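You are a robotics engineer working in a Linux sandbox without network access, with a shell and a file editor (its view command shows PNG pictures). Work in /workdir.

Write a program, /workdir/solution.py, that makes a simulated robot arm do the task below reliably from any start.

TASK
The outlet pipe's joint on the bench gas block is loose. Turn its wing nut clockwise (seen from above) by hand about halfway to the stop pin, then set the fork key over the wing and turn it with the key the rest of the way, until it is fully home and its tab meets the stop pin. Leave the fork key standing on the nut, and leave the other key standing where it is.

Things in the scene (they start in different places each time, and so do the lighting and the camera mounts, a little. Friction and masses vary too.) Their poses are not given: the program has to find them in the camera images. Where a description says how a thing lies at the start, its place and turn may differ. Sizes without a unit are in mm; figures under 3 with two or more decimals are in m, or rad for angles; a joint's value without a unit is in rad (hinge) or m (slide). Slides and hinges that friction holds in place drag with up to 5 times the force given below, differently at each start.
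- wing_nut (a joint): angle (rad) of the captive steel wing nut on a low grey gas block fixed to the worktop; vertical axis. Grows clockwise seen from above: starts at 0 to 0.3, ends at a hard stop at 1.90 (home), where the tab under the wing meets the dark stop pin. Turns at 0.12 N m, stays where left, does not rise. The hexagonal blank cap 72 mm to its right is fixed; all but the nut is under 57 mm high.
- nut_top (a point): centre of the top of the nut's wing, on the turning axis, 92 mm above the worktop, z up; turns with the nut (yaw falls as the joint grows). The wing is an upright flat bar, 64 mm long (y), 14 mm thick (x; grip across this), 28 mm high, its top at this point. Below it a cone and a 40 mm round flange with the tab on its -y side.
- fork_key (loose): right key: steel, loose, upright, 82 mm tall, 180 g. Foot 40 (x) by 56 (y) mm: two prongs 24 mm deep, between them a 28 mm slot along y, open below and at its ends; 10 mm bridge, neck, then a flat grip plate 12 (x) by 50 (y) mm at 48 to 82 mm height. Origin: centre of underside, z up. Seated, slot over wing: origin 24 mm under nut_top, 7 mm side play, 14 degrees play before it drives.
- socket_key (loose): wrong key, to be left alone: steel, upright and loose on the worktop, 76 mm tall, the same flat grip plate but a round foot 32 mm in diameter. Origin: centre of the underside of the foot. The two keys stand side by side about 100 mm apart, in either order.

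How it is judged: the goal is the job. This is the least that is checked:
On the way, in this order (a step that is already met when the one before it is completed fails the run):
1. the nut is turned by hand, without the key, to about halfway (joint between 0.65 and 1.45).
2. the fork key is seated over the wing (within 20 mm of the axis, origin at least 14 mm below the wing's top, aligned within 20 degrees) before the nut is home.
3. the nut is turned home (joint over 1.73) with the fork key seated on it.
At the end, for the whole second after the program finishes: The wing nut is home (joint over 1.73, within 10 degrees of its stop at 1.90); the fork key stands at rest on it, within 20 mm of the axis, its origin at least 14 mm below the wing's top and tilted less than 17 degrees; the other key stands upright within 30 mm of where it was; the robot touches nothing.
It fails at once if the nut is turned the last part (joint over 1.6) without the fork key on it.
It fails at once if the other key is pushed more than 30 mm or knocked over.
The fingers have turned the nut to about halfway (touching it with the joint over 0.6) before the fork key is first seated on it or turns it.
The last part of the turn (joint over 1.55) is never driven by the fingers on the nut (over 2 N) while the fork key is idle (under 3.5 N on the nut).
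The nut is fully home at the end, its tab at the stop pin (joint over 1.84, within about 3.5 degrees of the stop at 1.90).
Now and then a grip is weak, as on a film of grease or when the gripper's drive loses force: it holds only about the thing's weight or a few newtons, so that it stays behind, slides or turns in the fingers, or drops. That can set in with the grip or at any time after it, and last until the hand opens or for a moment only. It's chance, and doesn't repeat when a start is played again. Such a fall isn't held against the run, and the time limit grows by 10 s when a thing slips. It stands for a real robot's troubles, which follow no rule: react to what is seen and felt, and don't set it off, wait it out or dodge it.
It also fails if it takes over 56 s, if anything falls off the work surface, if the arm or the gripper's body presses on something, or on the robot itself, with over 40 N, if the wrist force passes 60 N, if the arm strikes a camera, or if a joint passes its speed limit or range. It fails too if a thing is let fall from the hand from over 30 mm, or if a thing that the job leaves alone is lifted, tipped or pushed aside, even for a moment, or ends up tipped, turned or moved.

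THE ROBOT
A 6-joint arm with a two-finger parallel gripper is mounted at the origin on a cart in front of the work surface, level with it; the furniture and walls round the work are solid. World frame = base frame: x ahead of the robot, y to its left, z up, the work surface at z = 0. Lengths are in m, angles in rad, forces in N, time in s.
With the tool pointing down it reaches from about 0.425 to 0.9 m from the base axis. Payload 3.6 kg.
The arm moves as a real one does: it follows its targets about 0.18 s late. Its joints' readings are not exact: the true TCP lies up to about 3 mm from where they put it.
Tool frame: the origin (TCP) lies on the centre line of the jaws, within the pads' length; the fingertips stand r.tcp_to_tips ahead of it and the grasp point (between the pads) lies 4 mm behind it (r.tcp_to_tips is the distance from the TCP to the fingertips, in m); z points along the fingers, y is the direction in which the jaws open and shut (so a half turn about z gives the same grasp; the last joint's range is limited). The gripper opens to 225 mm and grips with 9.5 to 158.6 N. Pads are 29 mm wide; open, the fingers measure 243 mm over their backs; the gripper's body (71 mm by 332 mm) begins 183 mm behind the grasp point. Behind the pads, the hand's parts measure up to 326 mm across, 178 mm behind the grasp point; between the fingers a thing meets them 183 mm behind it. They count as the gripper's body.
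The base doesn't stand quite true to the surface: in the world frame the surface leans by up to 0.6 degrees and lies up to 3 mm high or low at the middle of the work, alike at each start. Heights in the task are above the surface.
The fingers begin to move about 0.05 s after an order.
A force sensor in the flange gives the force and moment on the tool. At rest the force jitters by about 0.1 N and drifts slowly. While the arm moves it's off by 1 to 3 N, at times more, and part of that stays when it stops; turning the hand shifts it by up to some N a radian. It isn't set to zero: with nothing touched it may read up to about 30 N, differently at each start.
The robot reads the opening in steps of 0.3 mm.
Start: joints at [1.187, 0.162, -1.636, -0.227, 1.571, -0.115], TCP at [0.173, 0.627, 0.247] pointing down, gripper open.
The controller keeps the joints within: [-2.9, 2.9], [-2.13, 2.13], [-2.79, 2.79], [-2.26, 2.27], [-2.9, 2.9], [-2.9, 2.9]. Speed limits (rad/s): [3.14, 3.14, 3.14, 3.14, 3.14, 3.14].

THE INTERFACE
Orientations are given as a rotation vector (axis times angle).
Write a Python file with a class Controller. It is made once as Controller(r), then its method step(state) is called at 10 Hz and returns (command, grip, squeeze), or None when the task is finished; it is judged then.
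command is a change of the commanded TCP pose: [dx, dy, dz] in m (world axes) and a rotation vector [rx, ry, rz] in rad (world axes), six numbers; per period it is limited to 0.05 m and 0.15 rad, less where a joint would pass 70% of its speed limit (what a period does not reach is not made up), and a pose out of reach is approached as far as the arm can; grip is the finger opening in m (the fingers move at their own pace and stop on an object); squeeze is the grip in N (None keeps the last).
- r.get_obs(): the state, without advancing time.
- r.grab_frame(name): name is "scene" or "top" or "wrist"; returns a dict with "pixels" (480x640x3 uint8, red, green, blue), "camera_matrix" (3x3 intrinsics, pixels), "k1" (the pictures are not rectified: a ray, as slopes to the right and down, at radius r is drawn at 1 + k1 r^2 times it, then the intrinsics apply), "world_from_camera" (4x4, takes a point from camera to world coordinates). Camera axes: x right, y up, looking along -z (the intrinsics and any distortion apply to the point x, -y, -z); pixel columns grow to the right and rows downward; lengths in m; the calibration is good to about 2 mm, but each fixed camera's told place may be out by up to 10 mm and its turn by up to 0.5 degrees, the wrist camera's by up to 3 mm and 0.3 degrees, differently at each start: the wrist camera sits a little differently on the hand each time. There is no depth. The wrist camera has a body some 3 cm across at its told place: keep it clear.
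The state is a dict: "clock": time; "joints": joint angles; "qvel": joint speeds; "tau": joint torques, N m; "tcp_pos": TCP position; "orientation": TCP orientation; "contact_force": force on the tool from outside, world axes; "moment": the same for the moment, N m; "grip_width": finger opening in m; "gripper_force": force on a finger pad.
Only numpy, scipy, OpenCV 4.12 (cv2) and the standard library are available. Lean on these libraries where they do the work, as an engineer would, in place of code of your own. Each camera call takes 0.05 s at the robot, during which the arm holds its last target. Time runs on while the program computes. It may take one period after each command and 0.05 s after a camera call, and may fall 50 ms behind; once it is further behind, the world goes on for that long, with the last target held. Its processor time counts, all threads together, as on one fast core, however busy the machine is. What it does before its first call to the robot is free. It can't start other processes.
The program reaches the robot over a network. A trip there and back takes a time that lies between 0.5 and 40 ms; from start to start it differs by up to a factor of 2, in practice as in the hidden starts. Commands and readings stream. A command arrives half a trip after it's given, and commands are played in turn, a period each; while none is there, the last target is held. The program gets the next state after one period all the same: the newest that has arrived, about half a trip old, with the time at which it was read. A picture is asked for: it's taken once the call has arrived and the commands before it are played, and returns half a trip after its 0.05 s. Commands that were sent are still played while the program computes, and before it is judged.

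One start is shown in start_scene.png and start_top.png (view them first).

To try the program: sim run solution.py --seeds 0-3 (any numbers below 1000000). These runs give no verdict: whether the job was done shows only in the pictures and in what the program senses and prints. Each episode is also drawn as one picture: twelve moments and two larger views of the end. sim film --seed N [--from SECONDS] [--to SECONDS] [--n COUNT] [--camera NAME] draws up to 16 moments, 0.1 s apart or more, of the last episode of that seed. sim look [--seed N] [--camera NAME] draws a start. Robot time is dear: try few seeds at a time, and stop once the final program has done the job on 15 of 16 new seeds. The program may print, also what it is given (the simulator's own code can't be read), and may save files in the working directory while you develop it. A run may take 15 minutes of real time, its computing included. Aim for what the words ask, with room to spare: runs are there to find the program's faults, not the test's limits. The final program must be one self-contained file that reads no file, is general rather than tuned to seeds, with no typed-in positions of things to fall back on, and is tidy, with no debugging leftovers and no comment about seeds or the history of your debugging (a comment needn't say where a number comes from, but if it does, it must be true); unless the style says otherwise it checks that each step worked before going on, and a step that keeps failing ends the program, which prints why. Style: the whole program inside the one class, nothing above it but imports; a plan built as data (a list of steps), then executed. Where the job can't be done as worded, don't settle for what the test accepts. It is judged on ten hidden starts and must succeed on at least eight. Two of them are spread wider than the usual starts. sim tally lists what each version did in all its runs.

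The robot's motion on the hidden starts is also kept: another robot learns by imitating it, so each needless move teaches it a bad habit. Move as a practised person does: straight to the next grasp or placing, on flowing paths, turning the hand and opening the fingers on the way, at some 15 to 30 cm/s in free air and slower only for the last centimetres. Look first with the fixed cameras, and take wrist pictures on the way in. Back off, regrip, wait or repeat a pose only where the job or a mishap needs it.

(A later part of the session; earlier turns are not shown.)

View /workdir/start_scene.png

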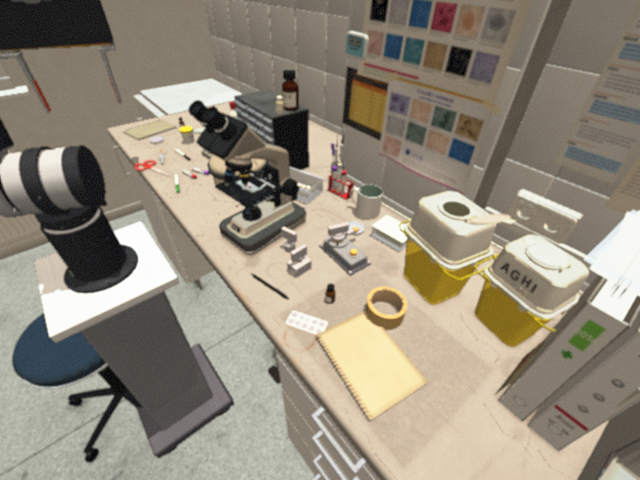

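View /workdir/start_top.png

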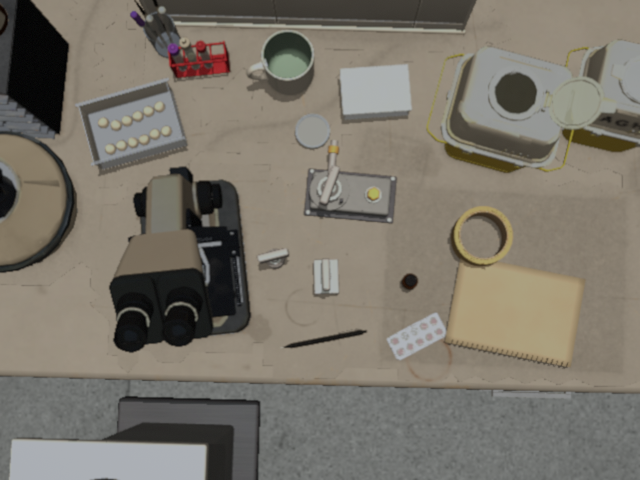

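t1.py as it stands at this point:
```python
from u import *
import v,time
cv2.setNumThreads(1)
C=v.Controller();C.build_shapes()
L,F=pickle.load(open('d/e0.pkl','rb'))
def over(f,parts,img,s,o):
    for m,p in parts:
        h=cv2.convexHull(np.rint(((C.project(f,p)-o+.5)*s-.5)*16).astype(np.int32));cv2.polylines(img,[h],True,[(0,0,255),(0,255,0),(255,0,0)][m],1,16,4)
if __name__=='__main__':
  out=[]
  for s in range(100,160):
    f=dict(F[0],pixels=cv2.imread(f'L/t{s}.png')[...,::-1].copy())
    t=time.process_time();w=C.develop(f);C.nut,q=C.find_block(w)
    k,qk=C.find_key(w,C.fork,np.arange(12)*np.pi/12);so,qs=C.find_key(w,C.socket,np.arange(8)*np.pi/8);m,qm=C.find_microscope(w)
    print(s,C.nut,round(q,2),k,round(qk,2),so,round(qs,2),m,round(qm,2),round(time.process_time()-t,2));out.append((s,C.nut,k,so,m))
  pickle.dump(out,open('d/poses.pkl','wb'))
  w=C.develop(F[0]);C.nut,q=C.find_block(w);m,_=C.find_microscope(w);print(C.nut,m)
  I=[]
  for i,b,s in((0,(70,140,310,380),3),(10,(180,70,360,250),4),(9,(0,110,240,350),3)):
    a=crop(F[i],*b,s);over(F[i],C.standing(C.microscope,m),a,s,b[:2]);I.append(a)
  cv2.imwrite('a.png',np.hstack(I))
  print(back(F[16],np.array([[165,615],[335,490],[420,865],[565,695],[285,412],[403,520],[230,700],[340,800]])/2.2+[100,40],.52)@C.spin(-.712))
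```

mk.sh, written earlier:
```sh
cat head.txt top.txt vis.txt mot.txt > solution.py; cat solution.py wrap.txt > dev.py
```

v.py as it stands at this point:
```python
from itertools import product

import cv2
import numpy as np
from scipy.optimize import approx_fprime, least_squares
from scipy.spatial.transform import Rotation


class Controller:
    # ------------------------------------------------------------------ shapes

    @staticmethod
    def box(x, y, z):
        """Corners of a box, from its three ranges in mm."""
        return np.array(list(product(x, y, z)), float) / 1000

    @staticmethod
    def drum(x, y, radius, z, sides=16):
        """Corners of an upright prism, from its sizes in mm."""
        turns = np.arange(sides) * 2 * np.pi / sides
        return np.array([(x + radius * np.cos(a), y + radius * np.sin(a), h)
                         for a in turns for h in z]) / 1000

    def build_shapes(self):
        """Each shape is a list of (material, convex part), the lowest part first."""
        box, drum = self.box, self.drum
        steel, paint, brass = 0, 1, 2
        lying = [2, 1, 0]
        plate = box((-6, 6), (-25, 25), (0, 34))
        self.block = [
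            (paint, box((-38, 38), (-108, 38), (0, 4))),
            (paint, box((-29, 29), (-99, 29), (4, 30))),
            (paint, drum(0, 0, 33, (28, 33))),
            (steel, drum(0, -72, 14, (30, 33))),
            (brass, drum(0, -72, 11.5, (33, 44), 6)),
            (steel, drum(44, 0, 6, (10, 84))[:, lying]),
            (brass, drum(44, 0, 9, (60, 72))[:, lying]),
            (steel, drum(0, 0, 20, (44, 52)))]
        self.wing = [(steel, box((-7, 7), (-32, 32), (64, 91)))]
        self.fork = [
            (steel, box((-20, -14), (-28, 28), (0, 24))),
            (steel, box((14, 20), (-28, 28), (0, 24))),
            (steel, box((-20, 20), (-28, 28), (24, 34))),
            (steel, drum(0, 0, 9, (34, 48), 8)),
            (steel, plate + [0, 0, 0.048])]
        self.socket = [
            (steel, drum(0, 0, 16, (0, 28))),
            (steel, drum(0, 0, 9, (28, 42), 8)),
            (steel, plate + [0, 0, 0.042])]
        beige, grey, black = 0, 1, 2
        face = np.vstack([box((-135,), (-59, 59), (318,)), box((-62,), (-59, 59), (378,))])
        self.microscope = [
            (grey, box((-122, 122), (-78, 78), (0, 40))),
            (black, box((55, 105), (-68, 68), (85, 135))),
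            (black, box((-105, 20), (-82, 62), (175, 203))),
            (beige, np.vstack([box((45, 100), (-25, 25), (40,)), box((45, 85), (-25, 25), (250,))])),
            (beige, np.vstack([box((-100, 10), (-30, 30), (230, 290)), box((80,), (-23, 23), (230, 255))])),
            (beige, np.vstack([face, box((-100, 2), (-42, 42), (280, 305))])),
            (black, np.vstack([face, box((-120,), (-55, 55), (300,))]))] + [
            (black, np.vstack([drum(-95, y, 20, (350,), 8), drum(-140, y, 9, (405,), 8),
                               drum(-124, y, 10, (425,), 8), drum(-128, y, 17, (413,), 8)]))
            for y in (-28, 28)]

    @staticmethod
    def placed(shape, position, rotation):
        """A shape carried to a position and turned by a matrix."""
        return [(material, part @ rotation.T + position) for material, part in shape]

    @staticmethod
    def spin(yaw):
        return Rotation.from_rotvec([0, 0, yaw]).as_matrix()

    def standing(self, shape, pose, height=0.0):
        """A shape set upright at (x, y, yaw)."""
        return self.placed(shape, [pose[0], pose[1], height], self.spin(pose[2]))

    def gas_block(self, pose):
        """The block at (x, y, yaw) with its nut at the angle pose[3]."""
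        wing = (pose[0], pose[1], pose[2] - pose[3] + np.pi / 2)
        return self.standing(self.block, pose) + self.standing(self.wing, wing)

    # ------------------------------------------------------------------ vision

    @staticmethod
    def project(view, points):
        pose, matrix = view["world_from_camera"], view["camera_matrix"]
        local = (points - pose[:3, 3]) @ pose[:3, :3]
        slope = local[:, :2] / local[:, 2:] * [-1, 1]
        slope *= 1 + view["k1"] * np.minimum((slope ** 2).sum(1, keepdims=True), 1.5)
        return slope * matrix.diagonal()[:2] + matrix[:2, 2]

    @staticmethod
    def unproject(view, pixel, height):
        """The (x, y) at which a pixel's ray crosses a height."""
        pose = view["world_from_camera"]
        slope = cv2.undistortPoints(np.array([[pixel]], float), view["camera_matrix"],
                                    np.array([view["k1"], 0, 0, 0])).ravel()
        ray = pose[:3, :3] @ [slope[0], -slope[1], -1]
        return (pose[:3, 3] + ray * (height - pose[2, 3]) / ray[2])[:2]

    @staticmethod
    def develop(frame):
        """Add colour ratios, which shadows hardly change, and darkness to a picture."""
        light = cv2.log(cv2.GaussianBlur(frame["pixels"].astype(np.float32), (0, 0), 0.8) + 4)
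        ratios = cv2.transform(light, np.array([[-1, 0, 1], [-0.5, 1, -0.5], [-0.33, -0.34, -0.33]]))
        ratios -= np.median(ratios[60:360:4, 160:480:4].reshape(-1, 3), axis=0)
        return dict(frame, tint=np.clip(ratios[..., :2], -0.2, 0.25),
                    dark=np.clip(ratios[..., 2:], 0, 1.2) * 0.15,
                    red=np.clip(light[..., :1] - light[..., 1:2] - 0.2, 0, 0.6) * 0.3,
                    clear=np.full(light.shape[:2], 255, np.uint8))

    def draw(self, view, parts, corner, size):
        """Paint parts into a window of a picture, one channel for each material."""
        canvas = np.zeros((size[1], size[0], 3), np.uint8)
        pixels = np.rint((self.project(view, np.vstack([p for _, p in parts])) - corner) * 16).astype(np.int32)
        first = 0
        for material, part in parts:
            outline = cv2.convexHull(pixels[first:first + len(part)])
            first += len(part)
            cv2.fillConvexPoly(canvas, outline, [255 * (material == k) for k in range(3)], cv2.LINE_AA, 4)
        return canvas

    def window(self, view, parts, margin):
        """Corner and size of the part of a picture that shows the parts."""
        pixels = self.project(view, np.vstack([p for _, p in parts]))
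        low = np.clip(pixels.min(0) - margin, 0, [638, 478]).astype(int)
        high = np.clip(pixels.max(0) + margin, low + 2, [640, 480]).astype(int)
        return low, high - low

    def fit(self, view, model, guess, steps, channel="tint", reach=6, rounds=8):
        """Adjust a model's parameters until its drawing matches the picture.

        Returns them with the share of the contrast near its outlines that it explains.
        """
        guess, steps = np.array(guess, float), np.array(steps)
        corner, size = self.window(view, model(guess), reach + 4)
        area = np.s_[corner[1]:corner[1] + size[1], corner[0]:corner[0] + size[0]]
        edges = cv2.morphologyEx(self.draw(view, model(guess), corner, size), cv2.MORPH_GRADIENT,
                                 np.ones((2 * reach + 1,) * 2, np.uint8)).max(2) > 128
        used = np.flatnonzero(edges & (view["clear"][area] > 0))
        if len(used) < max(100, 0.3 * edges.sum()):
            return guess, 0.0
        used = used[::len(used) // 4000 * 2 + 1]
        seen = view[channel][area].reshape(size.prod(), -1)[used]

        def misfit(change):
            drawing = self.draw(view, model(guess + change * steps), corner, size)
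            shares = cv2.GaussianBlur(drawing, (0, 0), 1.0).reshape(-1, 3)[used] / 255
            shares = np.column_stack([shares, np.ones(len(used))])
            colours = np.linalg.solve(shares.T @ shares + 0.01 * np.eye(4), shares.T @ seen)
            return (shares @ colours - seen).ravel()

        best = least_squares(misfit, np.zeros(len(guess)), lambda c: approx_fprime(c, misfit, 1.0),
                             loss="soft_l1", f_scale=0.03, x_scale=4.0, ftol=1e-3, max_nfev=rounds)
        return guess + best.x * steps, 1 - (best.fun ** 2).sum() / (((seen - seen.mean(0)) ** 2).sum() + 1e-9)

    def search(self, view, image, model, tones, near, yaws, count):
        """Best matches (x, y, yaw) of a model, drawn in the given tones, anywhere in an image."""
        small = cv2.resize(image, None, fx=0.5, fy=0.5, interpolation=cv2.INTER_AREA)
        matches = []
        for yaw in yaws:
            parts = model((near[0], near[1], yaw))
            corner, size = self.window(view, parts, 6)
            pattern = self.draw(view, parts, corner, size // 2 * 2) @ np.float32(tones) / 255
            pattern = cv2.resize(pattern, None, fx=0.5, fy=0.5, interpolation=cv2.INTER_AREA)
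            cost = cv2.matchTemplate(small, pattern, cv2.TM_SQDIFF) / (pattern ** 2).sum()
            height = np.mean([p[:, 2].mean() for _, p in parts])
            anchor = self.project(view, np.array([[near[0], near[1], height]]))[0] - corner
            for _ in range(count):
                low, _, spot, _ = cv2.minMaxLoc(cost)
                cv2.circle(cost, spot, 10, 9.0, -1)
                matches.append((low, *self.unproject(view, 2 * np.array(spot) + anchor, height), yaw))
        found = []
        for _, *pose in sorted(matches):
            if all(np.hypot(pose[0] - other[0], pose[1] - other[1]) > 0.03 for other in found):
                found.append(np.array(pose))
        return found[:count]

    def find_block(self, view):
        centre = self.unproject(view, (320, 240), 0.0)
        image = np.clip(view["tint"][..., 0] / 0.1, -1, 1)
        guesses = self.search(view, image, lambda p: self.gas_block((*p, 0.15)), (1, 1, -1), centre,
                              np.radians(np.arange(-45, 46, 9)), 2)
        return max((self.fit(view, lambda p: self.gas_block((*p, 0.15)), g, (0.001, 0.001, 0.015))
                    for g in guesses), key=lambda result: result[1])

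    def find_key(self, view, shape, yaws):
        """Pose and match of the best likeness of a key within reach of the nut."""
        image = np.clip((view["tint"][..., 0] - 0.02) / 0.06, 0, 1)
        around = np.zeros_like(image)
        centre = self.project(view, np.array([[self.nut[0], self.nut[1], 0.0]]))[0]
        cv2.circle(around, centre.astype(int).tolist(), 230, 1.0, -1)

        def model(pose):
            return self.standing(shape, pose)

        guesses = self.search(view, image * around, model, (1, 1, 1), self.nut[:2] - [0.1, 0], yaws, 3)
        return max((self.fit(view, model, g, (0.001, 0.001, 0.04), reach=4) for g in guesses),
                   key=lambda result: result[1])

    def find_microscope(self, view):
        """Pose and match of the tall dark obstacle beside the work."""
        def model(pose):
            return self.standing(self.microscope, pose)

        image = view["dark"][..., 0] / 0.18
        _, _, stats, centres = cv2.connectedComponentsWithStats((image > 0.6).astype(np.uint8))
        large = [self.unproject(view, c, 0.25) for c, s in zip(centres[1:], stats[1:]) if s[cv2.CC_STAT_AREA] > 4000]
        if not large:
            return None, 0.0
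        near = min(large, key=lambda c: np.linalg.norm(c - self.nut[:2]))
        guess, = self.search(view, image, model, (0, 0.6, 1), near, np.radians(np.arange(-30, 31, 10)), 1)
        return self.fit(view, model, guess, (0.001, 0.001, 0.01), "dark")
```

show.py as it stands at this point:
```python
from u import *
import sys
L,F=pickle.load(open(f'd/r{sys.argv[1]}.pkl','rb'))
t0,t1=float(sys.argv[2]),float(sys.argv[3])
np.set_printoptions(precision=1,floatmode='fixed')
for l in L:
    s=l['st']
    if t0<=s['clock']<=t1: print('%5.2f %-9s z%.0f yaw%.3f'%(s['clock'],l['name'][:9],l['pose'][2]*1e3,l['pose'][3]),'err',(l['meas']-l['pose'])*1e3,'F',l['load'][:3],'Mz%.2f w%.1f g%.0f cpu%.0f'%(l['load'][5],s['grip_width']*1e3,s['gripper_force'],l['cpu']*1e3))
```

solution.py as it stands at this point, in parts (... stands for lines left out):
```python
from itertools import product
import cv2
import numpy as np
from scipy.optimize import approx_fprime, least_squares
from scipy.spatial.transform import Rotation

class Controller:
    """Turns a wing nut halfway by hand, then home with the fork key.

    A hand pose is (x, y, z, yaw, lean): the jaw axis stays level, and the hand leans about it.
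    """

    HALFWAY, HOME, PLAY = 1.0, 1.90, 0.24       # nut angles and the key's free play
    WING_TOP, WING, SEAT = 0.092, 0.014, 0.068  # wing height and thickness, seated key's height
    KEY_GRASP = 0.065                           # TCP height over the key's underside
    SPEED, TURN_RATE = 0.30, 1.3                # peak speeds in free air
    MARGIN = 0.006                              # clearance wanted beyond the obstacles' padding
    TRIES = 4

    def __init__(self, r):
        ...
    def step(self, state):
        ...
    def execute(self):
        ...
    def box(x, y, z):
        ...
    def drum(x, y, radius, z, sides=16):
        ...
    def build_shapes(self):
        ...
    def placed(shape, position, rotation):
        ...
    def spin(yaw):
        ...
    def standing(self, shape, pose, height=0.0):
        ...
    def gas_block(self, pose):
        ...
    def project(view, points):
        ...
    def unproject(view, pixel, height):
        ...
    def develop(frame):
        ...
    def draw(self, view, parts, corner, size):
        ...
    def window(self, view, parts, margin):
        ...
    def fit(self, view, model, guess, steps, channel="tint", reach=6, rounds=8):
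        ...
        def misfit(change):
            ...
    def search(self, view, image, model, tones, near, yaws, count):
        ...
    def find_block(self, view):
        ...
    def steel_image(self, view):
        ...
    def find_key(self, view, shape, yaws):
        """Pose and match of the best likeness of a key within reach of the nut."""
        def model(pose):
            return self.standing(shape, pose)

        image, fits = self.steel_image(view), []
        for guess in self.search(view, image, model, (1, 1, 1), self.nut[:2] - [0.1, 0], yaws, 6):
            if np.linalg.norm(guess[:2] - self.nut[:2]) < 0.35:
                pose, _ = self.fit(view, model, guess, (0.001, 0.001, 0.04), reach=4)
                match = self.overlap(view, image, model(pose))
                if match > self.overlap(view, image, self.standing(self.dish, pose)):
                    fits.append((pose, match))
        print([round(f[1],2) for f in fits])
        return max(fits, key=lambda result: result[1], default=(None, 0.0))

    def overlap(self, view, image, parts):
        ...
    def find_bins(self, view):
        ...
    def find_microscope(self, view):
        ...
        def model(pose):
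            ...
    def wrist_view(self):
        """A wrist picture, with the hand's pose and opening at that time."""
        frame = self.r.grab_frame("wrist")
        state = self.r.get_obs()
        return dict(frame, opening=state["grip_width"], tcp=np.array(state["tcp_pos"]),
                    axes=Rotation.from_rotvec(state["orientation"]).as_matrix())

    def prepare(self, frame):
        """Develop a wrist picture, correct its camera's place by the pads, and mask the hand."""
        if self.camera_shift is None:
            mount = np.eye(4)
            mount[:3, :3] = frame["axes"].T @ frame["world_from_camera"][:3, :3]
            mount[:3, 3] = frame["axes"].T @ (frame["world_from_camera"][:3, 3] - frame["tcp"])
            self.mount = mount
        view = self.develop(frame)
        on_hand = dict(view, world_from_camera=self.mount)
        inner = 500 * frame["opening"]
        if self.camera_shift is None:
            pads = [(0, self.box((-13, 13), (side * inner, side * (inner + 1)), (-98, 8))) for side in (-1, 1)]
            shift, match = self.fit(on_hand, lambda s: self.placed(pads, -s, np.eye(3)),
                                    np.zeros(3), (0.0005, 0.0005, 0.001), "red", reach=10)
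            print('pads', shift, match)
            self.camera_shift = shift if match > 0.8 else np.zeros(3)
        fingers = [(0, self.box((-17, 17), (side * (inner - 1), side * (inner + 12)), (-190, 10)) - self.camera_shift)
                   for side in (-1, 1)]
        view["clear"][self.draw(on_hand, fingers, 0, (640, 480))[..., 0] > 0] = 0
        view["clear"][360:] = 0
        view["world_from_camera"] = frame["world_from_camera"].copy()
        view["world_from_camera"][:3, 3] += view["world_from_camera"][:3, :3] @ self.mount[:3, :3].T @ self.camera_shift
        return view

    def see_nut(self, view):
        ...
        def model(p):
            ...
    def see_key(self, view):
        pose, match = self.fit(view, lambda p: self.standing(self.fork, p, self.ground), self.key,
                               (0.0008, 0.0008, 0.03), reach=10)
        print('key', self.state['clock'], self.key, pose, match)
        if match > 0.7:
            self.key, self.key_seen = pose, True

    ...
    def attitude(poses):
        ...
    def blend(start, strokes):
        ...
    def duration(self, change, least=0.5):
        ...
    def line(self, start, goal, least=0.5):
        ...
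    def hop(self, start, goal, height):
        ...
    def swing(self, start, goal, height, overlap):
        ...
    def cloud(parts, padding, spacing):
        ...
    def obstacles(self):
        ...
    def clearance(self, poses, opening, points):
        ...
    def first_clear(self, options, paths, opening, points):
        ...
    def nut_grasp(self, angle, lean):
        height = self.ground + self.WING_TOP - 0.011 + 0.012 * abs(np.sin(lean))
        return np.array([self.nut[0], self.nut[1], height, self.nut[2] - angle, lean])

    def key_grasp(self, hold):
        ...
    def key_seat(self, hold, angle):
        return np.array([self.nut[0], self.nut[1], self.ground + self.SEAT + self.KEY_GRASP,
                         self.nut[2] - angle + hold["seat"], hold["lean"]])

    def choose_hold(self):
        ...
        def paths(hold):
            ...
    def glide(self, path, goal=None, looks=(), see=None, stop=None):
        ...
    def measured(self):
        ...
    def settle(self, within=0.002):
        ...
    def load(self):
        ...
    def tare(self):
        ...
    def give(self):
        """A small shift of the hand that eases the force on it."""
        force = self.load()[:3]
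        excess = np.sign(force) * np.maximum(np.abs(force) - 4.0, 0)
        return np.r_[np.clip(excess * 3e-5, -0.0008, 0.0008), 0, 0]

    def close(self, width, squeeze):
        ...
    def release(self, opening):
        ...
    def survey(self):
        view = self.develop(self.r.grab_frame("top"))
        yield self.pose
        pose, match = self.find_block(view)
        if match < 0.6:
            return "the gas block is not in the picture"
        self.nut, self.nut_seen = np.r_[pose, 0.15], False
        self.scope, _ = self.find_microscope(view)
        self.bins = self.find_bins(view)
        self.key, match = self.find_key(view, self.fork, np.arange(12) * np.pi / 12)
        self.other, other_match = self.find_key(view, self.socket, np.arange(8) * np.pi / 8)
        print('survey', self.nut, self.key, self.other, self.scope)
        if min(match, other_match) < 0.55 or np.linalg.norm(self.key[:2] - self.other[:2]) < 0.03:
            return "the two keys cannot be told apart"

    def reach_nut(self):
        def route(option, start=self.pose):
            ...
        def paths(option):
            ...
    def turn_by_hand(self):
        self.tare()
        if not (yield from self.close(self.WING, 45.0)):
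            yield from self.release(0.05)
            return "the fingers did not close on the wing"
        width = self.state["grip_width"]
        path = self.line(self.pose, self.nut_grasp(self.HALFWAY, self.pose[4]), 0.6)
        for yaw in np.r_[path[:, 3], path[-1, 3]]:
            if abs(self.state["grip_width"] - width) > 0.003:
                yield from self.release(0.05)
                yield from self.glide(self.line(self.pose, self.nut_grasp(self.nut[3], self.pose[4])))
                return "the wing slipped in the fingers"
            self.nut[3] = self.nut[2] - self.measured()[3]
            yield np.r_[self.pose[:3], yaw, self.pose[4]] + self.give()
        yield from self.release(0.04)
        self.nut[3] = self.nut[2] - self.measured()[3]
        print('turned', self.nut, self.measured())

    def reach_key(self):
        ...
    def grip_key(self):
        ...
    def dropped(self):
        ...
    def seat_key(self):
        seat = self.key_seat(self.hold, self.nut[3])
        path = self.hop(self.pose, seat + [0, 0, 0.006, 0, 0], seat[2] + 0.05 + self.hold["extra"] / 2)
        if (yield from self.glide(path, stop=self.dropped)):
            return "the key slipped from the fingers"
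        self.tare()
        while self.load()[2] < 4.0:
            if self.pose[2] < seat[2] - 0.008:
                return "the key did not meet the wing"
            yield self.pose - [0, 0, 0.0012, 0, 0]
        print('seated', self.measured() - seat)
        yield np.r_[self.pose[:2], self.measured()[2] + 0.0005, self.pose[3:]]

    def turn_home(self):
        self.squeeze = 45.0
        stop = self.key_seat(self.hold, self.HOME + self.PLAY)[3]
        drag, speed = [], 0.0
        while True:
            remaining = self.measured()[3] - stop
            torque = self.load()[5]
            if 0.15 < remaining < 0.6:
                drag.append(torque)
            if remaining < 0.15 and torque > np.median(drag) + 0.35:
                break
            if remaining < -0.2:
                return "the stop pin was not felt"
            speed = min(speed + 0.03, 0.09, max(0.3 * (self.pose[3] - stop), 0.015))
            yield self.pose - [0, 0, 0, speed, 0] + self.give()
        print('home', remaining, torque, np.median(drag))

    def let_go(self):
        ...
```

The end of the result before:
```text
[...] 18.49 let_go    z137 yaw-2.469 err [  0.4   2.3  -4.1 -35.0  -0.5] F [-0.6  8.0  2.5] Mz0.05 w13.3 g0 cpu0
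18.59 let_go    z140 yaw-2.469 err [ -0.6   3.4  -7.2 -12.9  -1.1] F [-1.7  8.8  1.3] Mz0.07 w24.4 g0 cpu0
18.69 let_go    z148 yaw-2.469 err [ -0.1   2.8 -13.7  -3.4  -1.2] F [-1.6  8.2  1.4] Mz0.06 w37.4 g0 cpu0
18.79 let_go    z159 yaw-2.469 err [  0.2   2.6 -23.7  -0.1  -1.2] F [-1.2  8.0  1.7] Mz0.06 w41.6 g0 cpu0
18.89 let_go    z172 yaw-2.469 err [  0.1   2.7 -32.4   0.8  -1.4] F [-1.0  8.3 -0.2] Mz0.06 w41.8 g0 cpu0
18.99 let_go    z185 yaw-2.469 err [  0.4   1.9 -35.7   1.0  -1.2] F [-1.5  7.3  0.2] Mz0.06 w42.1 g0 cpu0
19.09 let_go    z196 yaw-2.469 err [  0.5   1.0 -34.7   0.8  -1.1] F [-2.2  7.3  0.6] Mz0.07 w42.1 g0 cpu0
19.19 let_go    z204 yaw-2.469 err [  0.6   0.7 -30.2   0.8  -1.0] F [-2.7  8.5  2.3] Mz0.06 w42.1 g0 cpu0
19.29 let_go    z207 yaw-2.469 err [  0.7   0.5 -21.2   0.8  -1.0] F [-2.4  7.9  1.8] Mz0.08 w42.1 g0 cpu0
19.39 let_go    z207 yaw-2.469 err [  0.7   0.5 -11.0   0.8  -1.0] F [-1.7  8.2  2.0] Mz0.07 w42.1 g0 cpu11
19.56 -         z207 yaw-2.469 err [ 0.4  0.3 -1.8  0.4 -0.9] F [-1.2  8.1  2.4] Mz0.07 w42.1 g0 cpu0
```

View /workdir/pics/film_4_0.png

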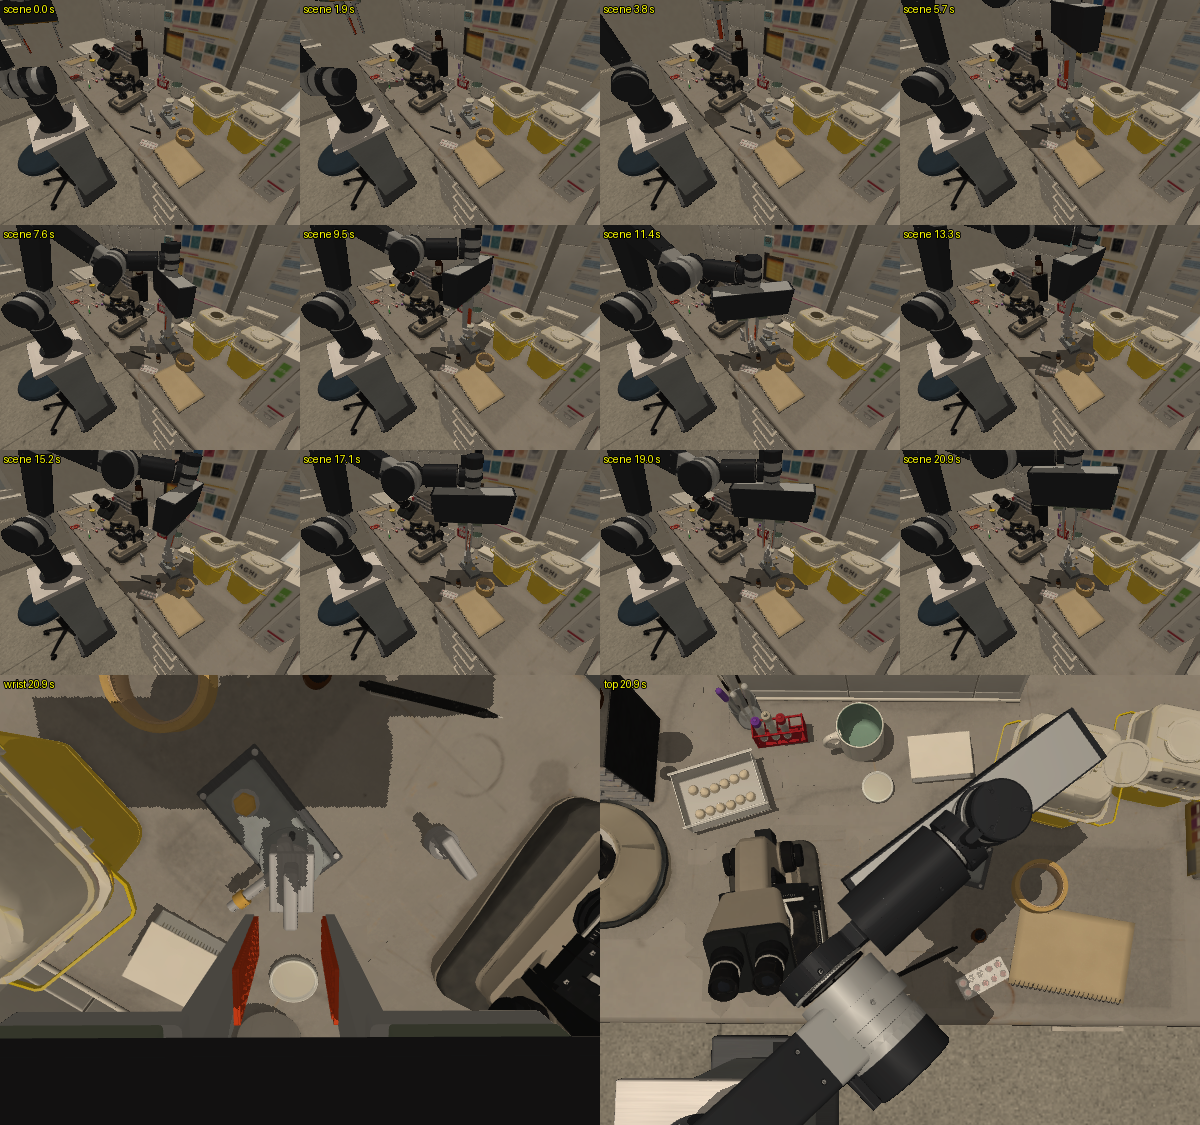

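```bash
cd /workdir; cat > t4.py <<'E'
from t1 import *
import solution,sys
L,F=pickle.load(open('d/r5406.pkl','rb'))
C=solution.Controller(None)
g=lambda a:(255*(np.clip(a/200.,0,1))**.7).astype(np.uint8)
I=[g(crop(F[i],190,120,430,400,2.6)) for i in (1,3,4,5)]
for k,i in enumerate((3,4)): over(F[i],C.standing(C.fork,[.4517,-.3829,2.636]),I[k+1],2.6,(190,120))
cv2.imwrite('a.png',np.vstack([np.hstack(I[:2]),np.hstack(I[2:])]))
for f in F[1:]:
    st=f['st'];R=Ro.from_rotvec(st['orientation']).as_matrix();T=f['world_from_camera']
    print(R.T@(T[:3,3]-st['tcp_pos']),st['clock'])
# moment reference
X=[];Y=[]
for l in L:
    if l['name']=='turn_home':
        z=Ro.from_rotvec(l['st']['orientation']).as_matrix()[:,2];X.append(np.cross(z,l['load'][:3])[:2]);Y.append(l['load'][3:5])
X=np.ravel(X);Y=np.ravel(Y);d=X@Y/(X@X);print(d)
for l in L:
    if l['name']in('turn_home','let_go'):
        z=Ro.from_rotvec(l['st']['orientation']).as_matrix()[:,2];print(round(l['meas'][3],3),l['load'],l['load'][3:]-d*np.cross(z,l['load'][:3]))
E
python t4.py
```

View /workdir/a.png

```text
[ 0.0777 -0.0029 -0.2897] 4.9
[ 0.0788  0.0047 -0.2955] 5.6667
[ 0.0783 -0.0067 -0.2867] 10.0333
[ 0.08    0.0038 -0.289 ] 10.4917
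[ 0.082   0.0068 -0.2823] 19.4583
0.39162326593545865
-1.229 [-0.7107  1.7302 13.6956  1.7406  0.8634  0.0671] [0.2119 0.2909 0.0601]
-1.229 [-0.8076  1.5332 13.2887  1.6123  0.7677  0.0527] [0.1853 0.1668 0.0353]
-1.234 [ 0.0149  1.0197 13.3965  1.2908  0.6744  0.0686] [0.0551 0.3885 0.0918]
-1.269 [-2.1739  0.5084 28.5603  1.9432  1.768   0.2519] [-0.0487  0.3369  0.1257]
-1.332 [-0.3052 -1.5874 25.6617  1.4292  0.7985  0.1371] [0.4003 0.2545 0.0912]
-1.412 [-0.8492  0.0262 22.7425  1.2884  0.5446  0.1484] [-0.2072 -0.0424  0.0932]
-1.498 [ 0.1514 -3.0804 16.4016 -0.0831 -0.0178  0.5333] [ 0.0272 -0.0624  0.5239]
-1.587 [ 1.1403 -1.3203 12.2594  0.0786 -0.6043  0.4338] [-0.2252 -0.1686  0.5089]
-1.676 [ 2.9494  0.4234  9.0062 -0.0069 -1.3251  0.3503] [-0.769  -0.1363  0.544 ]
-1.766 [ 4.3121  0.8468  5.7253 -0.2022 -2.1088  0.2464] [-0.9064 -0.378   0.5207]
-1.856 [ 4.9481  0.9761  3.8566 -0.536  -2.8951  0.1302] [-1.1622 -0.9179  0.4333]
-1.945 [ 7.859   1.2905  1.3121 -0.9737 -3.6073  0.0219] [-1.5541 -0.5442  0.4854]
-2.035 [ 8.8228  0.5742 -0.6493 -1.3644 -3.9681 -0.0567] [-1.5468 -0.5826  0.4595]
-2.116 [ 8.9925  0.2438 -0.8216 -1.5129 -4.1453 -0.0791] [-1.5596 -0.703   0.4316]
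-2.183 [ 7.9818  0.4999 -0.6189 -1.6176 -4.171  -0.0649] [-1.7763 -1.1142  0.3574]
-2.233 [ 9.3371  1.413  -1.3351 -1.8004 -4.3236 -0.1053] [-2.2746 -0.7742  0.335 ]
-2.269 [ 8.9772  1.0843 -1.7343 -1.879  -4.378  -0.1161] [-2.2078 -0.9868  0.302 ]
-2.295 [ 8.6683  1.7438 -1.5271 -1.9665 -4.3353 -0.1134] [-2.5623 -1.0566  0.2487]
-2.314 [ 9.256   1.234  -1.7808 -1.9925 -4.2975 -0.1007] [-2.3803 -0.8046  0.3039]
-2.331 [ 9.7842  1.2074 -1.0233 -1.9521 -4.2278 -0.1045] [-2.3681 -0.4981  0.3186]
-2.347 [ 9.0383  1.3691 -0.824  -1.873  -4.1578 -0.0891] [-2.3618 -0.7076  0.2824]
-2.362 [ 8.9538  1.9925 -0.0574 -1.7905 -4.12   -0.0531] [-2.5567 -0.6671  0.278 ]
-2.377 [ 8.7406  2.2835 -0.4579 -1.6851 -4.0229 -0.0213] [-2.545  -0.6712  0.2782]
-2.392 [ 8.3225  2.5631 -0.3372 -1.5684 -3.9856  0.0067] [-2.5421 -0.7898  0.2657]
-2.408 [ 8.5933  2.8846 -0.0481 -1.4743 -3.963   0.0076] [-2.5854 -0.649   0.2552]
-2.423 [ 8.3752  3.3173 -0.334  -1.3731 -3.9183  0.0337] [-2.6385 -0.7026  0.2418]
-2.438 [ 8.1323  4.2049 -0.2532 -1.2505 -3.8766  0.0304] [-2.8622 -0.7508  0.1749]
-2.453 [ 7.6539  4.2136  0.1107 -1.2242 -3.8325  0.0443] [-2.8551 -0.8731  0.1589]
-2.469 [ 7.9222  4.4069  0.6179 -1.1202 -3.8131  0.067 ] [-2.847  -0.724   0.1745]
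-2.484 [ 8.1208  5.2133  0.3588 -1.1728 -3.7176  0.0768] [-3.1995 -0.565   0.1415]
-2.499 [ 7.7348  4.9784  0.6123 -1.1417 -3.6746  0.094 ] [-3.0878 -0.6574  0.1458]
-2.515 [ 7.4842  4.6221  0.9166 -1.1643 -3.622   0.0985] [-2.9844 -0.685   0.1501]
-2.529 [ 5.4298  4.7348  1.8868 -0.8924 -2.8517  0.5283] [-2.7935 -0.6543  0.4848]
-2.542 [ 5.131   6.1909  2.7311 -0.6076 -2.5539  0.8154] [-3.102  -0.4246  0.6748]
-2.537 [ 5.5287  5.9439  3.3954 -0.5822 -2.6367  0.6842] [-3.007  -0.3175  0.5726]
-2.504 [-0.556   8.0202  2.5204  0.3327 -0.1776  0.0534] [-2.8635 -0.2578 -0.3966]
-2.482 [-1.7283  8.7716  1.2964  0.4127 -0.0498  0.0689] [-3.0272 -0.65   -0.4557]
-2.473 [-1.6179  8.2469  1.4097  0.3728 -0.0222  0.0558] [-2.8695 -0.5742 -0.4361]
-2.469 [-1.242   8.0343  1.6911  0.3773 -0.028   0.0614] [-2.7957 -0.4212 -0.4009]
-2.469 [-1.0383  8.2801 -0.1604  0.3588  0.0201  0.0642] [-2.8299 -0.3887 -0.3983]
-2.468 [-1.5127  7.2802  0.1753  0.384   0.0125  0.0629] [-2.4331 -0.5624 -0.373 ]
-2.468 [-2.229   7.3351  0.6146  0.3793 -0.0111  0.0694] [-2.4774 -0.8397 -0.4026]
-2.469 [-2.7408  8.4569  2.2656  0.4105  0.0101  0.059 ] [-2.9481 -0.9303 -0.4935]
-2.469 [-2.4179  7.9242  1.8481  0.4093 -0.0035  0.0766] [-2.7259 -0.8407 -0.4354]
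-2.469 [-1.6905  8.2426  1.9543  0.4349 -0.0236  0.07  ] [-2.8274 -0.5744 -0.4289]
```

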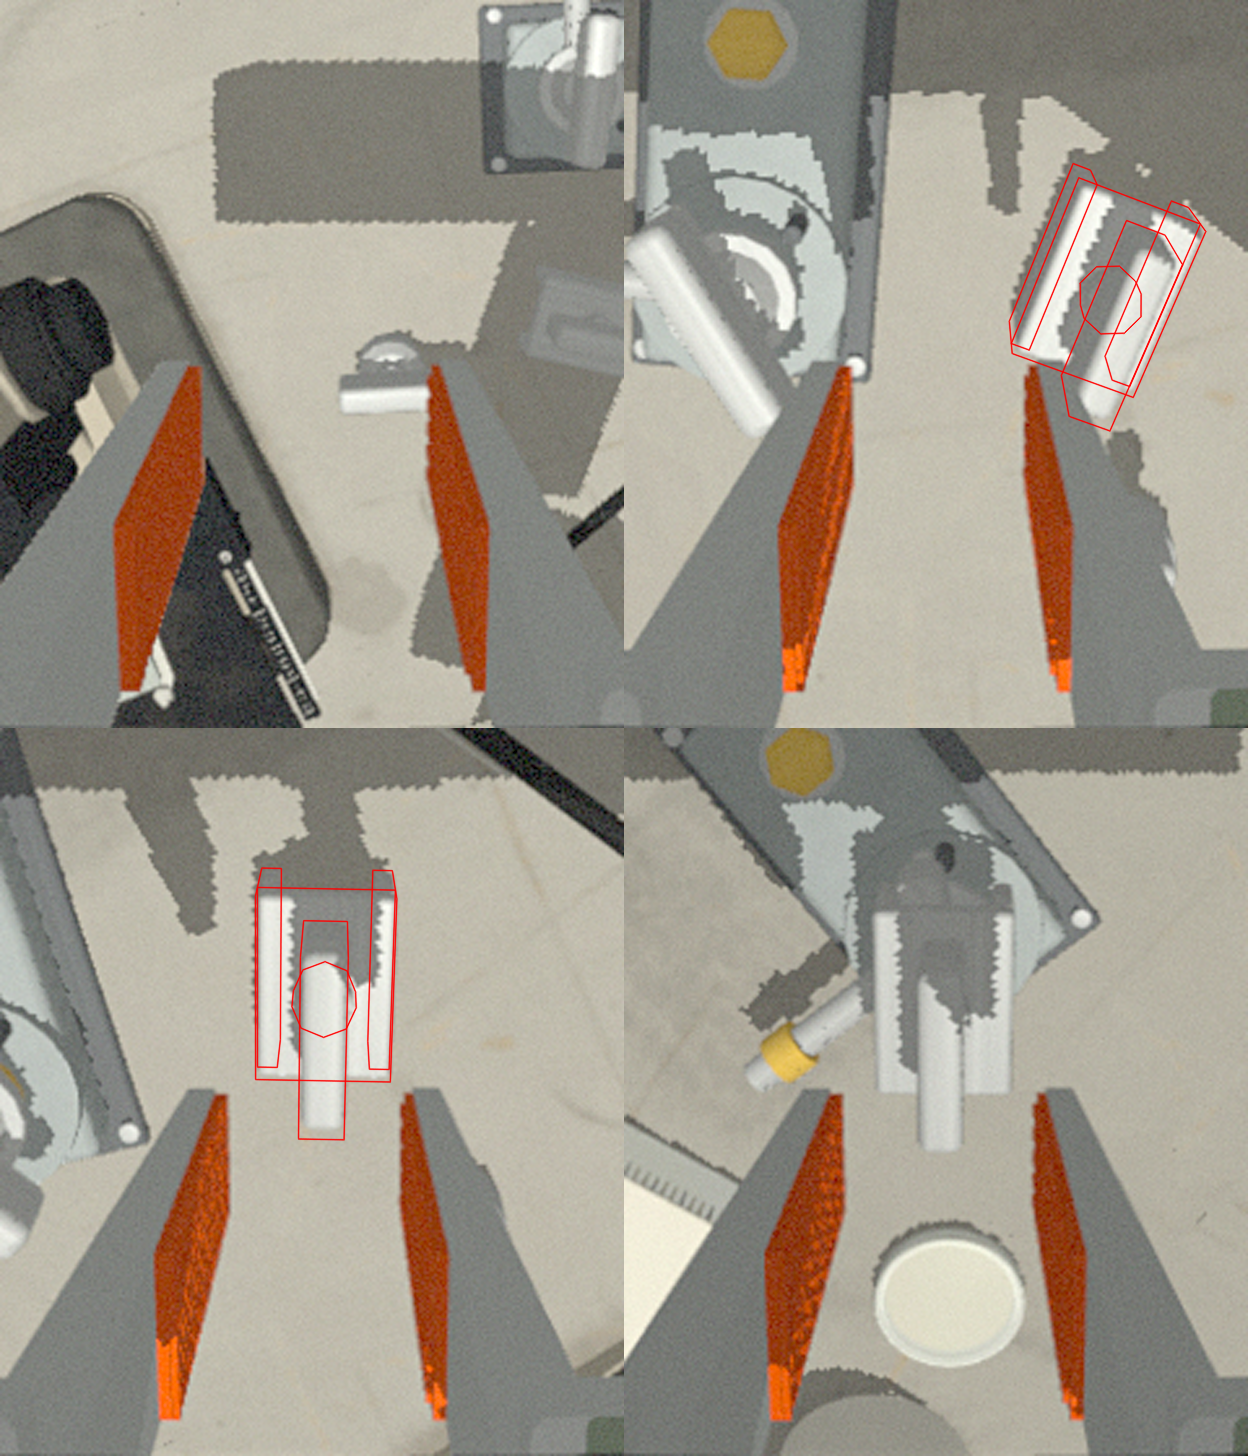

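```bash
cd /workdir; cat > t4.py <<'E'
from t1 import *
import solution,sys
L,F=pickle.load(open('d/r5406.pkl','rb'))
for l in L:
    if l['name']in('turn_by_hand','turn_home','let_go'):
        R=Ro.from_rotvec(l['st']['orientation']).as_matrix();print(round(l['meas'][3],3),l['load'][:3]@R,l['load'][3:]@R,round(l['st']['tau'][5],3))
g=lambda a:(255*(np.clip(a/140.,0,1))**.9).astype(np.uint8)
cv2.imwrite('a.png',g(crop(F[5],260,130,380,290,7)))
E
python t4.py; sim film --seed 0 --from 15 --to 18.6 --n 12 --camera wrist
```

View /workdir/a.png

```text
-0.397 [0. 0. 0.] [ 0. -0.  0.] 1.846
-0.397 [ 0.0388 -0.7346 -0.4981] [ 0.0045 -0.0027  0.0322] 1.848
-0.397 [-0.1169 -0.6029  0.0329] [0.0211 0.0175 0.012 ] 1.849
-0.398 [ 0.2109 -0.6352  0.0386] [0.0167 0.0141 0.0193] 1.854
-0.398 [5.4369 3.6932 5.0246] [-1.3618  1.719  -0.346 ] 1.874
-0.398 [4.5245 3.4069 3.0407] [-1.1263  1.6009 -0.3332] 1.865
-0.398 [4.4476 3.2866 3.4347] [-1.1078  1.5932 -0.3257] 2.592
-0.41 [4.037  2.5978 2.8356] [-0.9475  1.5402 -0.4952] 2.981
-0.45 [3.6707 0.1031 1.6262] [-0.1027  1.4047 -0.51  ] 3.265
-0.521 [ 0.9537 -0.9235  0.9018] [ 0.2558  0.7384 -0.5265] 3.433
-0.619 [-2.3873 -3.0076  0.1825] [ 0.7288  0.0621 -0.5243] 3.473
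-0.734 [-4.2419 -2.9199 -0.6662] [ 1.1032 -0.3981 -0.5488] 3.434
-0.857 [-4.1722 -5.1869  0.2898] [ 1.4911 -0.4428 -0.5447] 3.292
-0.976 [-3.1713 -4.8625  1.5816] [ 1.979  -0.0103 -0.5586] 3.06
-1.08 [-2.7282 -6.975   3.2252] [ 2.6342  0.7189 -0.5478] 2.737
-1.158 [-0.7469 -9.9644  5.7038] [ 3.3341  1.4404 -0.5514] 2.371
-1.202 [  0.3829 -10.5923   6.7338] [ 3.8302  1.8977 -0.5725] 2.286
-1.222 [-5.6967  0.7297 -0.4177] [-0.1849 -0.239  -0.0345] 1.808
-1.229 [ -4.1677   0.072  -13.1793] [-0.2386 -1.9293 -0.0243] -1.852
-1.229 [ -3.9474   0.2294 -12.8047] [-0.1896 -1.7764 -0.0183] -0.839
-1.234 [ -3.2194  -0.3586 -13.039 ] [-0.2186 -1.4412 -0.0312] 2.592
-1.269 [ -5.9421   2.0052 -27.9526] [-1.1378 -2.3804 -0.0672] 2.652
-1.332 [ -2.881    0.7389 -25.5399] [-0.4554 -1.5771 -0.0653] 2.608
-1.412 [ -4.0077   0.8888 -22.385 ] [-0.3548 -1.358  -0.0929] 2.575
-1.498 [  0.2726   0.1363 -16.6863] [-0.0784  0.0861 -0.5273] 3.1
-1.587 [ -0.7933  -1.1168 -12.3069] [ 0.5208 -0.0862 -0.5299] 3.071
-1.676 [-2.2545 -2.8572 -8.7603] [ 1.2396 -0.1304 -0.5702] 3.098
-1.766 [-2.6206 -4.0482 -5.3698] [ 2.0349 -0.2083 -0.6038] 3.133
-1.856 [-2.9534 -4.4635 -3.4154] [ 2.8634 -0.2971 -0.631 ] 3.178
-1.945 [-4.2409 -6.8401 -0.6152] [ 3.6549 -0.4117 -0.6586] 3.211
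-2.035 [-4.2847 -7.6374  1.3807] [ 4.1076 -0.5535 -0.6569] 3.079
-2.116 [-4.662  -7.5656  1.6208] [ 4.2786 -0.8554 -0.6634] 2.88
-2.183 [-4.8149 -6.2505  1.4452] [ 4.2909 -1.0697 -0.6797] 2.752
-2.233 [-6.5247 -6.5039  2.4674] [ 4.4691 -1.2349 -0.6692] 2.685
-2.269 [-6.2082 -6.1875  2.8191] [ 4.5149 -1.3724 -0.6656] 2.63
-2.295 [-6.6847 -5.346   2.6923] [ 4.5036 -1.3962 -0.6659] 2.621
-2.314 [-6.7658 -5.9854  2.9609] [ 4.4636 -1.4404 -0.6714] 2.63
-2.331 [-7.3318 -6.2643  2.289 ] [ 4.3628 -1.4968 -0.6496] 2.642
-2.347 [-7.0608 -5.4973  2.0417] [ 4.2326 -1.5734 -0.6425] 2.644
-2.362 [-7.646  -4.8805  1.3648] [ 4.1182 -1.6699 -0.6594] 2.638
-2.377 [-7.697  -4.4053  1.7809] [ 3.9461 -1.7359 -0.6621] 2.636
-2.392 [-7.6688 -3.7946  1.6544] [ 3.8055 -1.8489 -0.6665] 2.626
-2.408 [-8.1838 -3.6178  1.4509] [ 3.6936 -1.9535 -0.6484] 2.629
-2.423 [-8.3077 -3.0215  1.7642] [ 3.5551 -2.0436 -0.6515] 2.628
-2.438 [-8.7488 -2.0589  1.7606] [ 3.406  -2.1456 -0.6228] 2.618
-2.453 [-8.4818 -1.6105  1.3473] [ 3.3232 -2.1809 -0.6232] 2.622
-2.469 [-8.9165 -1.4942  0.9089] [ 3.194  -2.282  -0.6247] 2.61
-2.484 [-9.5344 -0.8413  1.2818] [ 3.1408 -2.2237 -0.626 ] 2.619
-2.499 [-9.1457 -0.6499  0.9596] [ 3.0539 -2.2568 -0.6292] 2.608
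-2.515 [-8.8001 -0.6502  0.5938] [ 3.0062 -2.2483 -0.6265] 2.606
-2.529 [-7.3818  0.7554 -0.632 ] [ 2.2441 -1.8184 -0.9302] 2.938
-2.542 [-8.0838  2.2164 -1.361 ] [ 1.7751 -1.7619 -1.1408] 2.577
-2.537 [-8.3917  1.7515 -1.9841] [ 1.8312 -1.8366 -1.0162] -1.775
-2.504 [-4.6918  6.7793 -1.7358] [-0.1685 -0.3407 -0.0255] -1.903
-2.482 [-4.17    7.9942 -0.56  ] [-0.3031 -0.2921 -0.019 ] -1.779
-2.473 [-4.0286  7.4754 -0.7101] [-0.2841 -0.2486 -0.0085] -1.826
-2.469 [-4.2596  7.0643 -0.9506] [-0.2842 -0.2568 -0.0145] -1.834
-2.469 [-4.2596  7.116   0.9396] [-0.2997 -0.2079 -0.0149] -1.839
-2.468 [-3.3384  6.6329  0.4238] [-0.3142 -0.2297 -0.0106] -1.849
-2.468 [-2.8936  7.1249 -0.1109] [-0.2972 -0.2452 -0.0197] -1.851
-2.469 [-3.4686  8.323  -1.6912] [-0.3325 -0.248  -0.0028] -1.853
-2.469 [-3.3189  7.7042 -1.2978] [-0.3263 -0.2579 -0.0217] -1.855
-2.469 [-4.0933  7.4992 -1.2749] [-0.3325 -0.2896 -0.0138] -1.841
picture: /workdir/pics/part_0_0.png
```

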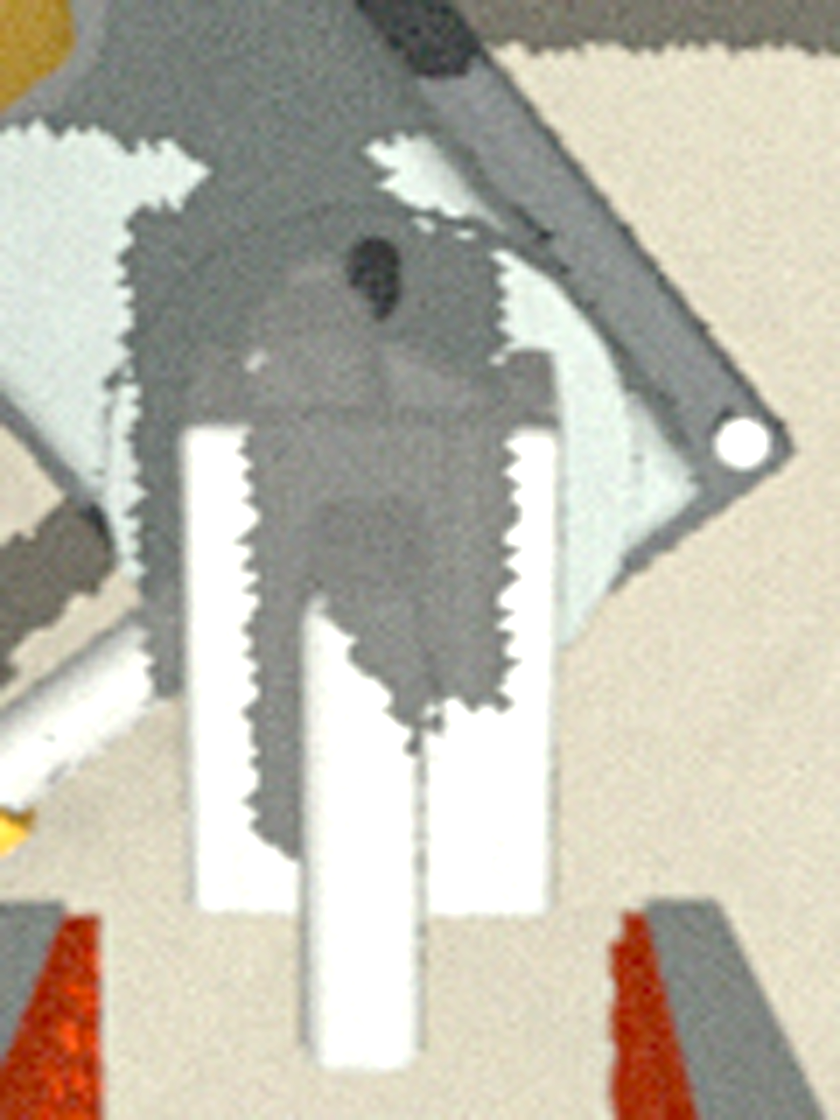

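```bash
cd /workdir; cat > t5.py <<'E'
from t1 import *
import solution
C=solution.Controller(None);A=[]
for s,n,*_ in pickle.load(open('d/poses.pkl','rb')):
    f=dict(F[0],pixels=cv2.imread(f'L/t{s}.png')[...,::-1].copy());w=C.develop(f)
    w['l']=np.log(f['pixels'].astype(np.float32).mean(2,keepdims=True))*.3
    r=[C.fit(w,lambda p:C.standing([(0,C.box((-32,32),(-6,6),(88,90)))],(p[0],p[1],n[2]-p[2])),[n[0],n[1],a],(.001,.001,.04),'l',reach=3,rounds=15) for a in (.1,.3)]
    p,q=max(r,key=lambda x:x[1]);A.append((p[2],q))
A=np.array(A);print(np.sort(A[A[:,1]>.35,0]).round(2))
E
python t5.py
```

```text
[0.09 0.11 0.12 0.13 0.14 0.15 0.15 0.16 0.16 0.16 0.16 0.16 0.18 0.2  0.2  0.21 0.22 0.23 0.23 0.24 0.24 0.24 0.27 0.28 0.29 0.3  0.3  0.32 0.32 0.32 0.33
 0.33 0.33 0.33 0.35 0.36 0.38 0.4  0.4  0.42 0.42]
/workdir/t5.py:6: RuntimeWarning: divide by zero encountered in log
  w['l']=np.log(f['pixels'].astype(np.float32).mean(2,keepdims=True))*.3
```

```bash
cd /workdir; python - <<'E'
def sub(fn,*prs):
    s=open(fn).read()
    for a,b in prs:
        assert a in s,a
        s=s.replace(a,b)
    open(fn,'w').write(s)
sub('top.txt',('''    HALFWAY, HOME, PLAY = 1.0, 1.90, 0.24       # nut angles and the key's free play
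''','''    HALFWAY, HOME, PLAY = 1.0, 1.90, 0.26       # nut angles and the key's free play
    ZERO = 0.12                                 # at angle 0 the wing is this far clockwise of the pipe
'''))
sub('vis.txt',('pose[2] - pose[3] + np.pi / 2','pose[2] - self.ZERO - pose[3] + np.pi / 2'))
sub('mot.txt',('''        state = self.r.get_obs()
        return dict(frame, opening=state["grip_width"], tcp=np.array(state["tcp_pos"]),
                    axes=Rotation.from_rotvec(state["orientation"]).as_matrix())
''','''        return dict(frame, opening=self.r.get_obs()["grip_width"])

    def find_mount(self):
        """The wrist camera's told pose in the tool frame, taken while the arm is still."""
        hand = np.eye(4)
        hand[:3, :3] = Rotation.from_rotvec(self.state["orientation"]).as_matrix()
        hand[:3, 3] = self.state["tcp_pos"]
        return np.linalg.inv(hand) @ self.r.grab_frame("wrist")["world_from_camera"]
'''),('''        if self.camera_shift is None:
            mount = np.eye(4)
            mount[:3, :3] = frame["axes"].T @ frame["world_from_camera"][:3, :3]
            mount[:3, 3] = frame["axes"].T @ (frame["world_from_camera"][:3, 3] - frame["tcp"])
            self.mount = mount
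''',''),
('''        view = self.develop(self.r.grab_frame("top"))
        yield self.pose
''','''        self.mount = self.find_mount()
        view = self.develop(self.r.grab_frame("top"))
'''),
('self.nut[2] - angle','self.nut[2] - self.ZERO - angle'),
('self.nut[2] - self.measured()[3]','self.nut[2] - self.ZERO - self.measured()[3]'),
('''        force = self.load()[:3]
        excess = np.sign(force) * np.maximum(np.abs(force) - 4.0, 0)
        return np.r_[np.clip(excess * 3e-5, -0.0008, 0.0008), 0, 0]
''','''        load, pointing = self.load(), self.attitude(self.pose).apply([0, 0, 1])
        force = np.cross(load[3:], pointing) / self.LEVER + pointing * (load[:3] @ pointing)
        excess = np.sign(force) * np.maximum(np.abs(force) - 3.0, 0)
        return np.r_[np.clip(excess * 2.5e-5, -0.0008, 0.0008), 0, 0]

    def twist(self):
        """The torque that resists a clockwise turn."""
        return -self.load()[3:] @ self.attitude(self.measured()).apply([0, 0, 1]) / np.cos(self.pose[4])
'''),('torque = self.load()[5]','torque = self.twist()'),('np.median(drag) + 0.35','np.median(drag) + 0.25'),
('''        pose, match = self.fit(view, lambda p: self.standing(self.fork, p, self.ground), self.key,
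                               (0.0008, 0.0008, 0.03), reach=10)
''','''        pose = self.key
        for reach in (12, 4):
            pose, match = self.fit(view, lambda p: self.standing(self.fork, p, self.ground), pose,
                                   (0.0008, 0.0008, 0.03), reach=reach)
'''),('match > 0.7:','match > 0.55:'),('self.measured()[2] + 0.0005','self.measured()[2] + 0.002'),('seat + [0, 0, 0.006, 0, 0]','seat + [0, 0, 0.004, 0, 0]'))
sub('top.txt',('    TRIES = 4','    LEVER = 0.36                                # from the force sensor to what the fingers hold\n    TRIES = 4'))
sub('wrap.txt',('op=s.opening','op=s.opening, tw=s.twist()'))
sub('show.py',("l['load'][5]","l['tw']"))
sub('vis.txt',("        print([round(f[1],2) for f in fits])\n",""))
E
sh mk.sh; sim run dev.py --seeds 1-4
```

```text
seed 1: ran (1.62 s, 0.2 s of it while the program computed)
  peaks (forces smoothed over 0.04 s; joint_speed as a share of its limit): {'wrist_N': 0.29, 'joint_speed': 0.0}
  printed:
    survey [ 0.5716 -0.383   0.224   0.15  ] [ 0.4187 -0.4282  2.8191] [ 0.433  -0.3152  2.9605] [ 0.4449 -0.1231  0.1459]
    Traceback (most recent call last):
      File "/workdir/dev.py", line 744, in step
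        out = super().step(st)
      File "/workdir/dev.py", line 52, in step
        pose = next(self.program, None)
      File "/workdir/dev.py", line 69, in execute
        fault = yield from action()
                ^^^^^^^^^^^^^^^^^^^
    TypeError: 'NoneType' object is not iterable
    
    LOG 6576
seed 2: ran (1.62 s, 0.19 s of it while the program computed)
  peaks (forces smoothed over 0.04 s; joint_speed as a share of its limit): {'wrist_N': 0.29, 'joint_speed': 0.0}
  printed:
    survey [ 0.5558 -0.3595 -0.2088  0.15  ] [ 0.4193 -0.3194  1.6067] [ 0.2907 -0.3449  2.6323] [ 0.4595 -0.1306  0.1379]
    Traceback (most recent call last):
      File "/workdir/dev.py", line 744, in step
        out = super().step(st)
      File "/workdir/dev.py", line 52, in step
        pose = next(self.program, None)
      File "/workdir/dev.py", line 69, in execute
        fault = yield from action()
                ^^^^^^^^^^^^^^^^^^^
    TypeError: 'NoneType' object is not iterable
    
    LOG 6574
seed 3: ran (1.62 s, 0.2 s of it while the program computed)
  peaks (forces smoothed over 0.04 s; joint_speed as a share of its limit): {'wrist_N': 0.29, 'joint_speed': 0.0}
  printed:
    survey [ 0.5785 -0.3199  0.0416  0.15  ] [ 0.4703 -0.4859  2.9452] [ 0.424  -0.2989 -0.1491] [ 0.4524 -0.1408  0.1355]
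    Traceback (most recent call last):
      File "/workdir/dev.py", line 744, in step
        out = super().step(st)
      File "/workdir/dev.py", line 52, in step
        pose = next(self.program, None)
      File "/workdir/dev.py", line 69, in execute
        fault = yield from action()
                ^^^^^^^^^^^^^^^^^^^
    TypeError: 'NoneType' object is not iterable
    
    LOG 6573
seed 4: ran (1.62 s, 0.19 s of it while the program computed)
  peaks (forces smoothed over 0.04 s; joint_speed as a share of its limit): {'wrist_N': 0.29, 'joint_speed': 0.0}
  printed:
    survey [ 0.6033 -0.2992 -0.2201  0.15  ] [ 0.3892 -0.3471  0.2835] [ 0.4337 -0.2817  0.1402] [ 0.4475 -0.1318  0.1356]
    Traceback (most recent call last):
      File "/workdir/dev.py", line 744, in step
        out = super().step(st)
      File "/workdir/dev.py", line 52, in step
        pose = next(self.program, None)
      File "/workdir/dev.py", line 69, in execute
        fault = yield from action()
                ^^^^^^^^^^^^^^^^^^^
    TypeError: 'NoneType' object is not iterable
    
    LOG 6577
4 run
```

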